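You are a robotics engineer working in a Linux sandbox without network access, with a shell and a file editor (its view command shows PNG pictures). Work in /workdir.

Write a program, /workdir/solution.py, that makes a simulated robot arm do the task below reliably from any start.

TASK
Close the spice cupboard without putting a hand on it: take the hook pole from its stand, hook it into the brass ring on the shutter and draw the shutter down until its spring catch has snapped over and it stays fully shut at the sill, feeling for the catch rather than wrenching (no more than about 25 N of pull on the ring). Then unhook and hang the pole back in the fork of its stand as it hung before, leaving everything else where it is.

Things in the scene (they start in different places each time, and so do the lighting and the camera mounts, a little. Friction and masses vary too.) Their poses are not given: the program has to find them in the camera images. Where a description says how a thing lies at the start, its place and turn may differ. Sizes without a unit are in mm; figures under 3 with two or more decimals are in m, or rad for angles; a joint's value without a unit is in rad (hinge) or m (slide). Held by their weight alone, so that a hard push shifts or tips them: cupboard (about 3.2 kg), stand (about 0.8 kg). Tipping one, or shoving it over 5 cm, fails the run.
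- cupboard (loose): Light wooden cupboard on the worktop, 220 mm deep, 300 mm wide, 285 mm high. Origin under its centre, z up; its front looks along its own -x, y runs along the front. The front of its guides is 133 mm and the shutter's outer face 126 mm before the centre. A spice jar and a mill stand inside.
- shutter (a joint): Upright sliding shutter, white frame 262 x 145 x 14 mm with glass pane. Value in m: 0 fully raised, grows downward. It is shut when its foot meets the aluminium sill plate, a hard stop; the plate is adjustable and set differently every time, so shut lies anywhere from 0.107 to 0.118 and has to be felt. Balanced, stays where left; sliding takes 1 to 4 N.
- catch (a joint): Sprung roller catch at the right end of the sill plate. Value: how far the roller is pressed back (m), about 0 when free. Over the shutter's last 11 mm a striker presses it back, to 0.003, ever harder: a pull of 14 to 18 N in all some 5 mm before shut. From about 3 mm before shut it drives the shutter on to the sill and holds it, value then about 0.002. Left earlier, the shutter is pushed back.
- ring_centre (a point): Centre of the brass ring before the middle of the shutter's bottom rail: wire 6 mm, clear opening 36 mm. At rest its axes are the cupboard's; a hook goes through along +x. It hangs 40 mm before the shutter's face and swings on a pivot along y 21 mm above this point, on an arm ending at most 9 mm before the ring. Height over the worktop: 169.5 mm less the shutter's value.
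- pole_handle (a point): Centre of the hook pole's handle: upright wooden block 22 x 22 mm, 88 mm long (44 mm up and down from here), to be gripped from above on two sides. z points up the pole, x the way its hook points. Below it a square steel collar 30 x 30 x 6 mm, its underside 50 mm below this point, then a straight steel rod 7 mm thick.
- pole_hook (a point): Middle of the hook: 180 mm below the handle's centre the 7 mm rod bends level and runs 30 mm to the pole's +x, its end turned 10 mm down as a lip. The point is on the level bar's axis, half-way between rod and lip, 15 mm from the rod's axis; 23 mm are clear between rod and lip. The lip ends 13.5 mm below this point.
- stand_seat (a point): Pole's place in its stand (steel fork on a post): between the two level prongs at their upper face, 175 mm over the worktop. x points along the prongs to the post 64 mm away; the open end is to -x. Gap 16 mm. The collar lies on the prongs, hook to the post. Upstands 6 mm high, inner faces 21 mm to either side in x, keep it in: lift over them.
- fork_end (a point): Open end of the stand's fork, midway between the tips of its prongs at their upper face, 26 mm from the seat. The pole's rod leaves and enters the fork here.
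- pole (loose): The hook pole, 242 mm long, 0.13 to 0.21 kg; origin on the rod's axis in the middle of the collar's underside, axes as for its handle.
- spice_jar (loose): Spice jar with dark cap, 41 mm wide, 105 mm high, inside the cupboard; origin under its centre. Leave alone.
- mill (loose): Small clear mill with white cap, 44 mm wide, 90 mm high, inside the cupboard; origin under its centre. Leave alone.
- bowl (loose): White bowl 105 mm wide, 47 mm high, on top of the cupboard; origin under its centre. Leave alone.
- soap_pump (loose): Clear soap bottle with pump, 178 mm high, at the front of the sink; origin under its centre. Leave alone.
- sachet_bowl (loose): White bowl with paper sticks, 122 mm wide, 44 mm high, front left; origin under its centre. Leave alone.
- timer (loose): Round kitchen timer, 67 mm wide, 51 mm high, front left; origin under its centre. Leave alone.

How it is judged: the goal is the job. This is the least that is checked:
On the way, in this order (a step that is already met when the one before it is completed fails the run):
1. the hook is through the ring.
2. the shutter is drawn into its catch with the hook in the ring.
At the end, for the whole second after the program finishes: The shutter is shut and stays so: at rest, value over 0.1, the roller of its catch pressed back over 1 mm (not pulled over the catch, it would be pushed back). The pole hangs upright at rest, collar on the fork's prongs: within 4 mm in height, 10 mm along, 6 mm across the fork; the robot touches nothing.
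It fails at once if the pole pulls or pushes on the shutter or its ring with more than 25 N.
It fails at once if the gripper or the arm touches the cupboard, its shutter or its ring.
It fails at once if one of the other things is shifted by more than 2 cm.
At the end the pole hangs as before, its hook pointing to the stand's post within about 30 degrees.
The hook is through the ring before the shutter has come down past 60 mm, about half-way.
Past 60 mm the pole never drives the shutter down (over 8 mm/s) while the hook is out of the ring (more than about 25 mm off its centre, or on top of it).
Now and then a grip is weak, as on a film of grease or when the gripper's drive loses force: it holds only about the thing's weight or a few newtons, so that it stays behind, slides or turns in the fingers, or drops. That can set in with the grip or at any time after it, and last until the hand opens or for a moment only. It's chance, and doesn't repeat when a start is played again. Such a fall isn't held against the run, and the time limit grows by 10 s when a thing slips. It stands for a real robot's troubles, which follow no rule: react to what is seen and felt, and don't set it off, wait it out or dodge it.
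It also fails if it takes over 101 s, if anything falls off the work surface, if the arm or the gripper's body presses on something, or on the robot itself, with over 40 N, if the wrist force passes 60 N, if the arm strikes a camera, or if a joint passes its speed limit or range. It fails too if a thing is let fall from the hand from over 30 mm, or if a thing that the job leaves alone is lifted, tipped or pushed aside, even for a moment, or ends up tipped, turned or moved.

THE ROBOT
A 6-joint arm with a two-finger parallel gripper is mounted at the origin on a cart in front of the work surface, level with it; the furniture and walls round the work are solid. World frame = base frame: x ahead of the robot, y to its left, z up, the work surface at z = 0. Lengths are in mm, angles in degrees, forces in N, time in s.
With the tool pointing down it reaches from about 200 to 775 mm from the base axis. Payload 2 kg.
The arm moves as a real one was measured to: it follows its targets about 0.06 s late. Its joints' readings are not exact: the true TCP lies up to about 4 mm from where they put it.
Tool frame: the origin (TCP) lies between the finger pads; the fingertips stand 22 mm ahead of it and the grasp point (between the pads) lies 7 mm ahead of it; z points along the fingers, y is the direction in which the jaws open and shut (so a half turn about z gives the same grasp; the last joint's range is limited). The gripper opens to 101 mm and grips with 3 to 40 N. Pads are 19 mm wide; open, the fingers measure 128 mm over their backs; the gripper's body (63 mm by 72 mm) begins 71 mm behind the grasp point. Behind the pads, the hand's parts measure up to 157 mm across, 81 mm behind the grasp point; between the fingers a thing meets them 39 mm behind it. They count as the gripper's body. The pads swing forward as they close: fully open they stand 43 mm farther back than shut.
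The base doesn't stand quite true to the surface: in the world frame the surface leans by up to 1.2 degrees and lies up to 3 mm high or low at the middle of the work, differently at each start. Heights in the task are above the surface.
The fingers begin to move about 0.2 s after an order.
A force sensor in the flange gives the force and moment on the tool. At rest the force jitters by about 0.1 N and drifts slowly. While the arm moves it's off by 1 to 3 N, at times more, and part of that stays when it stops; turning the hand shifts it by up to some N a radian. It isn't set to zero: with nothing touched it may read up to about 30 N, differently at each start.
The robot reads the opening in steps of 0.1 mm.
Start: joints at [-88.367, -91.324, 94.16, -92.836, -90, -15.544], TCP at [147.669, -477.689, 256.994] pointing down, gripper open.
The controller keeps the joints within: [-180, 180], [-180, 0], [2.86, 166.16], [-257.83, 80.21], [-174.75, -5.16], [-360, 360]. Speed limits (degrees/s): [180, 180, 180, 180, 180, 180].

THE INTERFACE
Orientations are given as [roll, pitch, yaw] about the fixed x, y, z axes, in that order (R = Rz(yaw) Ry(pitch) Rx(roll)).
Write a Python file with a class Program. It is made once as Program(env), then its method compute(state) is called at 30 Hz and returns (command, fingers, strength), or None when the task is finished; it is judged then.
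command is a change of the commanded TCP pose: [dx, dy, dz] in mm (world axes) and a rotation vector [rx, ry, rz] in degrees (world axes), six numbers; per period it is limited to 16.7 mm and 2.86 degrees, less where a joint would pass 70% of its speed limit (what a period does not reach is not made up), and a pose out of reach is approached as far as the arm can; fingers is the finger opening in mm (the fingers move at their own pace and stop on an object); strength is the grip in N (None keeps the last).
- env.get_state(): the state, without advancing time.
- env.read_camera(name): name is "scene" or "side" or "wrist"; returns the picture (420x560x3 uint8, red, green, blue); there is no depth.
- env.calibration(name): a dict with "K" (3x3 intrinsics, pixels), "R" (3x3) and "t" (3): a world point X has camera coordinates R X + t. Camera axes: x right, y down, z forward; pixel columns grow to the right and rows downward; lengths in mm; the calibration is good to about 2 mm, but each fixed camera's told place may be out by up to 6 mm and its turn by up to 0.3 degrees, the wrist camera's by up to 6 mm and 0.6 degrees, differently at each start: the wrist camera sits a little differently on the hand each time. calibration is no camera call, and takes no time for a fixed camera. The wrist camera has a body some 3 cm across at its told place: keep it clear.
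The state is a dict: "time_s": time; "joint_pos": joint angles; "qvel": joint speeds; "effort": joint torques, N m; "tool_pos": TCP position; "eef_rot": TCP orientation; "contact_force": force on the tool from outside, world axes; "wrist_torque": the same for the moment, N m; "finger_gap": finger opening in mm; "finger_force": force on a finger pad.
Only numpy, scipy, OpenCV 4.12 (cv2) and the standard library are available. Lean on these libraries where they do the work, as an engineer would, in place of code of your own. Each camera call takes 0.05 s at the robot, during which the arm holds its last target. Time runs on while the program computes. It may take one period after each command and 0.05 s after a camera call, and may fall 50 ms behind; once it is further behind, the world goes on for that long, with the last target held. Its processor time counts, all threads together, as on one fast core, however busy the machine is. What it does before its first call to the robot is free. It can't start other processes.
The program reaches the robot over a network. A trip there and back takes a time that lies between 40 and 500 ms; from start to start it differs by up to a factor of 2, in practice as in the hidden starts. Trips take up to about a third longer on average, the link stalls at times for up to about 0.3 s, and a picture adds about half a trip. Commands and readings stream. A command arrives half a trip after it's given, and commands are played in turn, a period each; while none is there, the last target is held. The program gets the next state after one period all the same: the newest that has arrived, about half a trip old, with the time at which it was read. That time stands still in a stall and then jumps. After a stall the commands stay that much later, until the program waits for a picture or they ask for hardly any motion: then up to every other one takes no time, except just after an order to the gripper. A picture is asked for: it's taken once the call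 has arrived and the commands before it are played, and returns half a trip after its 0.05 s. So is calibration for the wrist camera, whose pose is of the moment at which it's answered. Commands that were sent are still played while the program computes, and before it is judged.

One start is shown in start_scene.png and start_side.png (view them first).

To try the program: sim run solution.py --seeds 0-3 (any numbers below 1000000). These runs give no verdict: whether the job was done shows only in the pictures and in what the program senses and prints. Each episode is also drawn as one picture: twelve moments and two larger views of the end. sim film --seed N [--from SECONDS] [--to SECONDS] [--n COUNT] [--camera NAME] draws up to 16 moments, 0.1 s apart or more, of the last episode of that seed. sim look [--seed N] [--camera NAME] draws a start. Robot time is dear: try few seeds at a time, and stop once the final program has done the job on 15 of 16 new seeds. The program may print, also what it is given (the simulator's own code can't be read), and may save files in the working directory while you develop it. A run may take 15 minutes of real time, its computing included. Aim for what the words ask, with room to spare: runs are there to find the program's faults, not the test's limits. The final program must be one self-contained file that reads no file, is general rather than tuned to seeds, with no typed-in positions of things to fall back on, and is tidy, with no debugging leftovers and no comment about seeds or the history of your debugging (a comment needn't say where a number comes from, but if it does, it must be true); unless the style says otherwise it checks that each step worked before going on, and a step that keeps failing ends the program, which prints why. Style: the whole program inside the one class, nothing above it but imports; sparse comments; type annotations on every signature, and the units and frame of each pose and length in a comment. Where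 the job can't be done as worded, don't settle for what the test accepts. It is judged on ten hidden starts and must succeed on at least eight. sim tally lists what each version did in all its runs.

View /workdir/start_scene.png

View /workdir/start_side.png

```bash
cd /workdir; ls -la; sim --help; sim run --help; sim look --help; sim film --help; nproc; python3 -V
```

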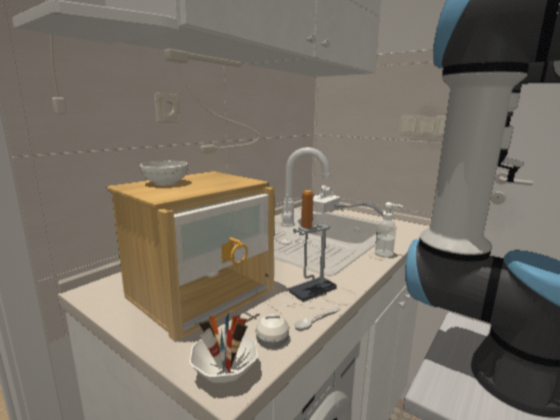

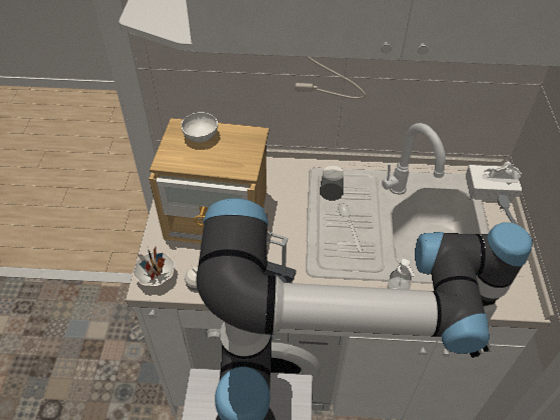

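```text
total 668
drwxr-xr-x  3 agent agent   4096 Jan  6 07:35 .
drwxr-xr-x 23 root  root    4096 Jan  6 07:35 ..
drwxr-xr-x  2 agent agent   4096 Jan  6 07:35 pics
-rw-r--r--  1 agent agent 280439 Jan  1  1970 start_scene.png
-rw-r--r--  1 agent agent 385713 Jan  1  1970 start_side.png
usage: sim [-h] {run,look,film,tally} ...

positional arguments:
  {run,look,film,tally}

options:
  -h, --help            show this help message and exit
usage: sim run [-h] [--seeds SEEDS] [--film] program

positional arguments:
  program

options:
  -h, --help     show this help message and exit
  --seeds SEEDS
  --film
usage: sim look [-h] [--seed SEED] [--camera CAMERA]

options:
  -h, --help       show this help message and exit
  --seed SEED
  --camera CAMERA
usage: sim film [-h] [--seed SEED] [--from START] [--to STOP] [--n N]
                [--camera CAMERA]

options:
  -h, --help       show this help message and exit
  --seed SEED
  --from START
  --to STOP
  --n N
  --camera CAMERA
4
Python 3.13.15
```

```bash
cd /workdir; for s in 0 1 2 3 4 5; do sim look --seed $s --camera scene; done; sim look --seed 0 --camera wrist; sim look --seed 1; ls pics; sim tally; python3 -c "import cv2,scipy,numpy;print(cv2.__version__,scipy.__version__,numpy.__version__)"; python3 -c "import matplotlib"
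```

```text
picture: /workdir/pics/look_1.png
picture: /workdir/pics/look_2.png
picture: /workdir/pics/look_3.png
picture: /workdir/pics/look_4.png
picture: /workdir/pics/look_5.png
picture: /workdir/pics/look_6.png
picture: /workdir/pics/look_7.png
picture: /workdir/pics/look_8.png
look_1.png
look_2.png
look_3.png
look_4.png
look_5.png
look_6.png
look_7.png
look_8.png
no runs yet
4.12.0 1.16.1 2.3.5
Traceback (most recent call last):
  File "<string>", line 1, in <module>
    import matplotlib
ModuleNotFoundError: No module named 'matplotlib'
```

```bash
cd /workdir; python3 -c "
import cv2,numpy as np
ims=[cv2.imread(f'pics/look_{i}.png') for i in range(1,9)]
print([i.shape for i in ims])
cv2.imwrite('m.png',np.vstack([np.hstack(ims[0:3]),np.hstack(ims[3:6])]))
"
```

View /workdir/m.png

View /workdir/pics/look_7.png

```text
[(420, 560, 3), (420, 560, 3), (420, 560, 3), (420, 560, 3), (420, 560, 3), (420, 560, 3), (420, 560, 3), (420, 560, 3)]
```

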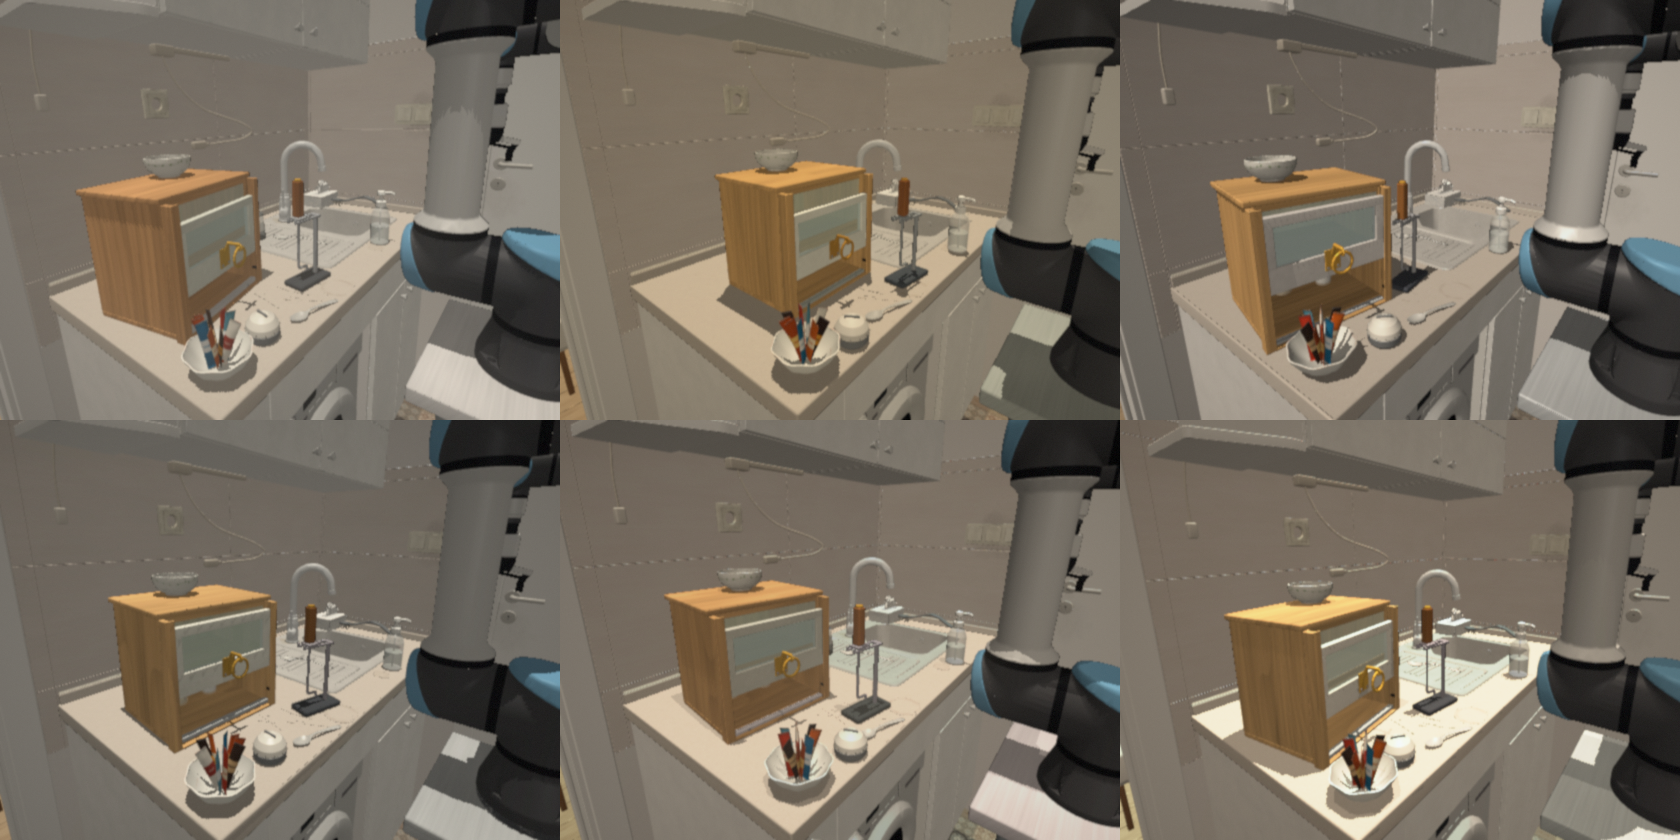

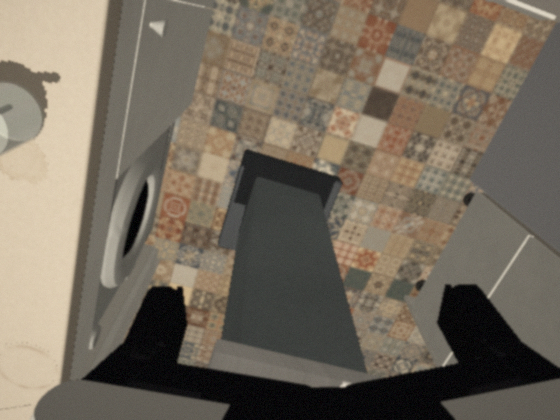

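```bash
cd /workdir; mkdir -p d; cat > probe0.py <<'E'
import numpy as np, cv2, pickle, time, os
class Program:
    def __init__(s, env):
        s.env=env; s.n=0
        st=env.get_state(); print(st)
        d={'st':st}
        for c in ('scene','side','wrist'):
            d[c]=(env.read_camera(c), env.calibration(c)); print(c,d[c][1], env.get_state()['time_s'])
            cal=d[c][1]; print('pos',-np.array(cal['R']).T@np.array(cal['t']))
        k=len([f for f in os.listdir('/workdir/d') if f.startswith('p0')])
        pickle.dump(d,open(f'/workdir/d/p0_{k}.pkl','wb'))
    def compute(s,st):
        s.n+=1
        if s.n<4: print(st['time_s'],st['contact_force'])
        if s.n>4: return None
        return [0]*6,101,None
E
sim run probe0.py --seeds 0-1; ls d
```

```text
seed 0: ran (2.18 s)
  peaks (forces smoothed over 0.04 s; joint_speed as a share of its limit): {'wrist_N': 0.02, 'joint_speed': 0.0}
  printed:
    {'time_s': 0.0, 'joint_pos': array([-88.36865584, -91.32443052,  94.1619467 , -92.835664  ,
           -90.00021046, -15.54755355]), 'qvel': array([ 0.04070255, -0.0156376 , -0.06908864, -0.04868725, -0.03845608,
           -0.01069458]), 'effort': array([-1.54414828e-01, -2.10101558e+01, -2.25334481e+01, -2.43098928e+00,
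           -1.44944153e-04,  7.91626349e-03]), 'tool_pos': array([ 147.65741386, -477.67605187,  256.98075316]), 'eef_rot': array([-1.79999706e+02,  1.84082528e-03, -7.28211023e+01]), 'contact_force': array([  8.84465379,  16.95160166, -28.39088118]), 'wrist_torque': array([ 0.56619206, -0.02710513,  0.16124365]), 'finger_force': 0.0, 'finger_gap': 100.73700000000001}
    scene {'K': array([[337.26945998,   0.        , 281.59499083],
           [  0.        , 337.26945998, 207.01270318],
           [  0.        ,   0.        ,   1.        ]]), 'R': array([[-0.80170927, -0.59688064, -0.03155556],
           [-0.14040308,  0.23937544, -0.9607218 ],
           [ 0.58098986, -0.76578907, -0.27571339]]), 't': array([404.60320169, 269.17939732, 569.55762825])} 0.1333
    pos [ 31.26054576 613.22588969 428.40865672]
    side {'K': array([[568.10030069,   0.        , 280.10922703],
           [  0.        , 568.10030069, 200.35084146],
           [  0.        ,   0.        ,   1.        ]]), 'R': array([[ 0.002281  , -0.99966082, -0.02594314],
           [-0.74540062,  0.01559443, -0.66643434],
           [ 0.66661287,  0.02085817, -0.74511222]]), 't': array([ -77.84608753,  547.024397  , 1385.73771629])} 0.3667
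    pos [-515.82070417 -115.25417587 1395.06637788]
    wrist {'K': array([[403.53740424,   0.        , 276.22530123],
           [  0.        , 403.53740424, 209.65644764],
           [  0.        ,   0.        ,   1.        ]]), 'R': array([[-9.55245351e-01, -2.95814519e-01,  3.00261751e-04],
           [-2.66896253e-01,  8.62299204e-01,  4.30356217e-01],
           [-1.27564533e-01,  4.11015637e-01, -9.02659092e-01]]), 't': array([ 12.96411282, 365.06189983, 626.59282255])} 0.625
    pos [ 189.74858258 -568.4970606   408.48915739]
    0.625 [  8.68523261  16.96346023 -28.46805693]
    0.65 [  8.80597309  16.94930253 -28.23570629]
    0.7 [  8.56602286  16.87895248 -28.31244808]
seed 1: ran (2.39 s)
  peaks (forces smoothed over 0.04 s; joint_speed as a share of its limit): {'wrist_N': 0.03, 'joint_speed': 0.0}
  printed:
    {'time_s': 0.0, 'joint_pos': array([-88.36728074, -91.32305542,  94.15988405, -92.83703909,
           -89.99952291, -15.54342825]), 'qvel': array([-0.0293091 , -0.00033313, -0.09004737,  0.0310819 ,  0.03918836,
            0.08060035]), 'effort': array([ 3.96316318e-01, -2.15249812e+01, -2.24891026e+01, -2.40750497e+00,
            4.97658225e-02,  1.81681011e-02]), 'tool_pos': array([ 147.67323118, -477.69403672,  256.98928688]), 'eef_rot': array([-1.79999597e+02, -3.30607399e-04, -7.28238525e+01]), 'contact_force': array([  2.5111619 , -16.19455363,  -7.32189263]), 'wrist_torque': array([ 0.04777905, -0.0042115 ,  0.04056679]), 'finger_force': 0.0, 'finger_gap': 100.73700000000001}
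    scene {'K': array([[337.26945998,   0.        , 281.59499083],
           [  0.        , 337.26945998, 207.01270318],
           [  0.        ,   0.        ,   1.        ]]), 'R': array([[-0.77810118, -0.62807544,  0.00893224],
           [-0.18468514,  0.21516221, -0.95895601],
           [ 0.60037484, -0.74781446, -0.28341417]]), 't': array([438.39309159, 283.94914981, 565.0487596 ])} 0.1917
    pos [ 54.31431353 636.80043963 428.52173642]
    side {'K': array([[568.10030069,   0.        , 280.10922703],
           [  0.        , 568.10030069, 200.35084146],
           [  0.        ,   0.        ,   1.        ]]), 'R': array([[-0.00269529, -0.9999884 , -0.00399303],
           [-0.7700511 ,  0.00462298, -0.63796547],
           [ 0.63797652,  0.00135533, -0.77005462]]), 't': array([ -88.72873367,  548.94708129, 1406.94551307])} 0.4083
    pos [-475.12005581  -93.17235763 1433.27987753]
    wrist {'K': array([[403.53740424,   0.        , 276.22530123],
           [  0.        , 403.53740424, 209.65644764],
           [  0.        ,   0.        ,   1.        ]]), 'R': array([[-9.55245336e-01, -2.95814566e-01,  3.00265301e-04],
           [-2.66896298e-01,  8.62299206e-01,  4.30356184e-01],
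           [-1.27564546e-01,  4.11015598e-01, -9.02659108e-01]]), 't': array([ 12.96449738, 365.0606061 , 626.59819752])} 0.8083
    pos [ 189.74931484 -568.49801659  408.49458761]
    0.8083 [  2.57721259 -16.19250664  -7.15597247]
    0.8417 [  2.75127654 -16.25422501  -7.0488496 ]
    0.85 [  2.43260967 -16.121438    -7.02008428]
seed 0 drawn, picture: /workdir/pics/film_2_0.png
seed 1 drawn, picture: /workdir/pics/film_2_1.png
2 run
p0_0.pkl
p0_1.pkl
```

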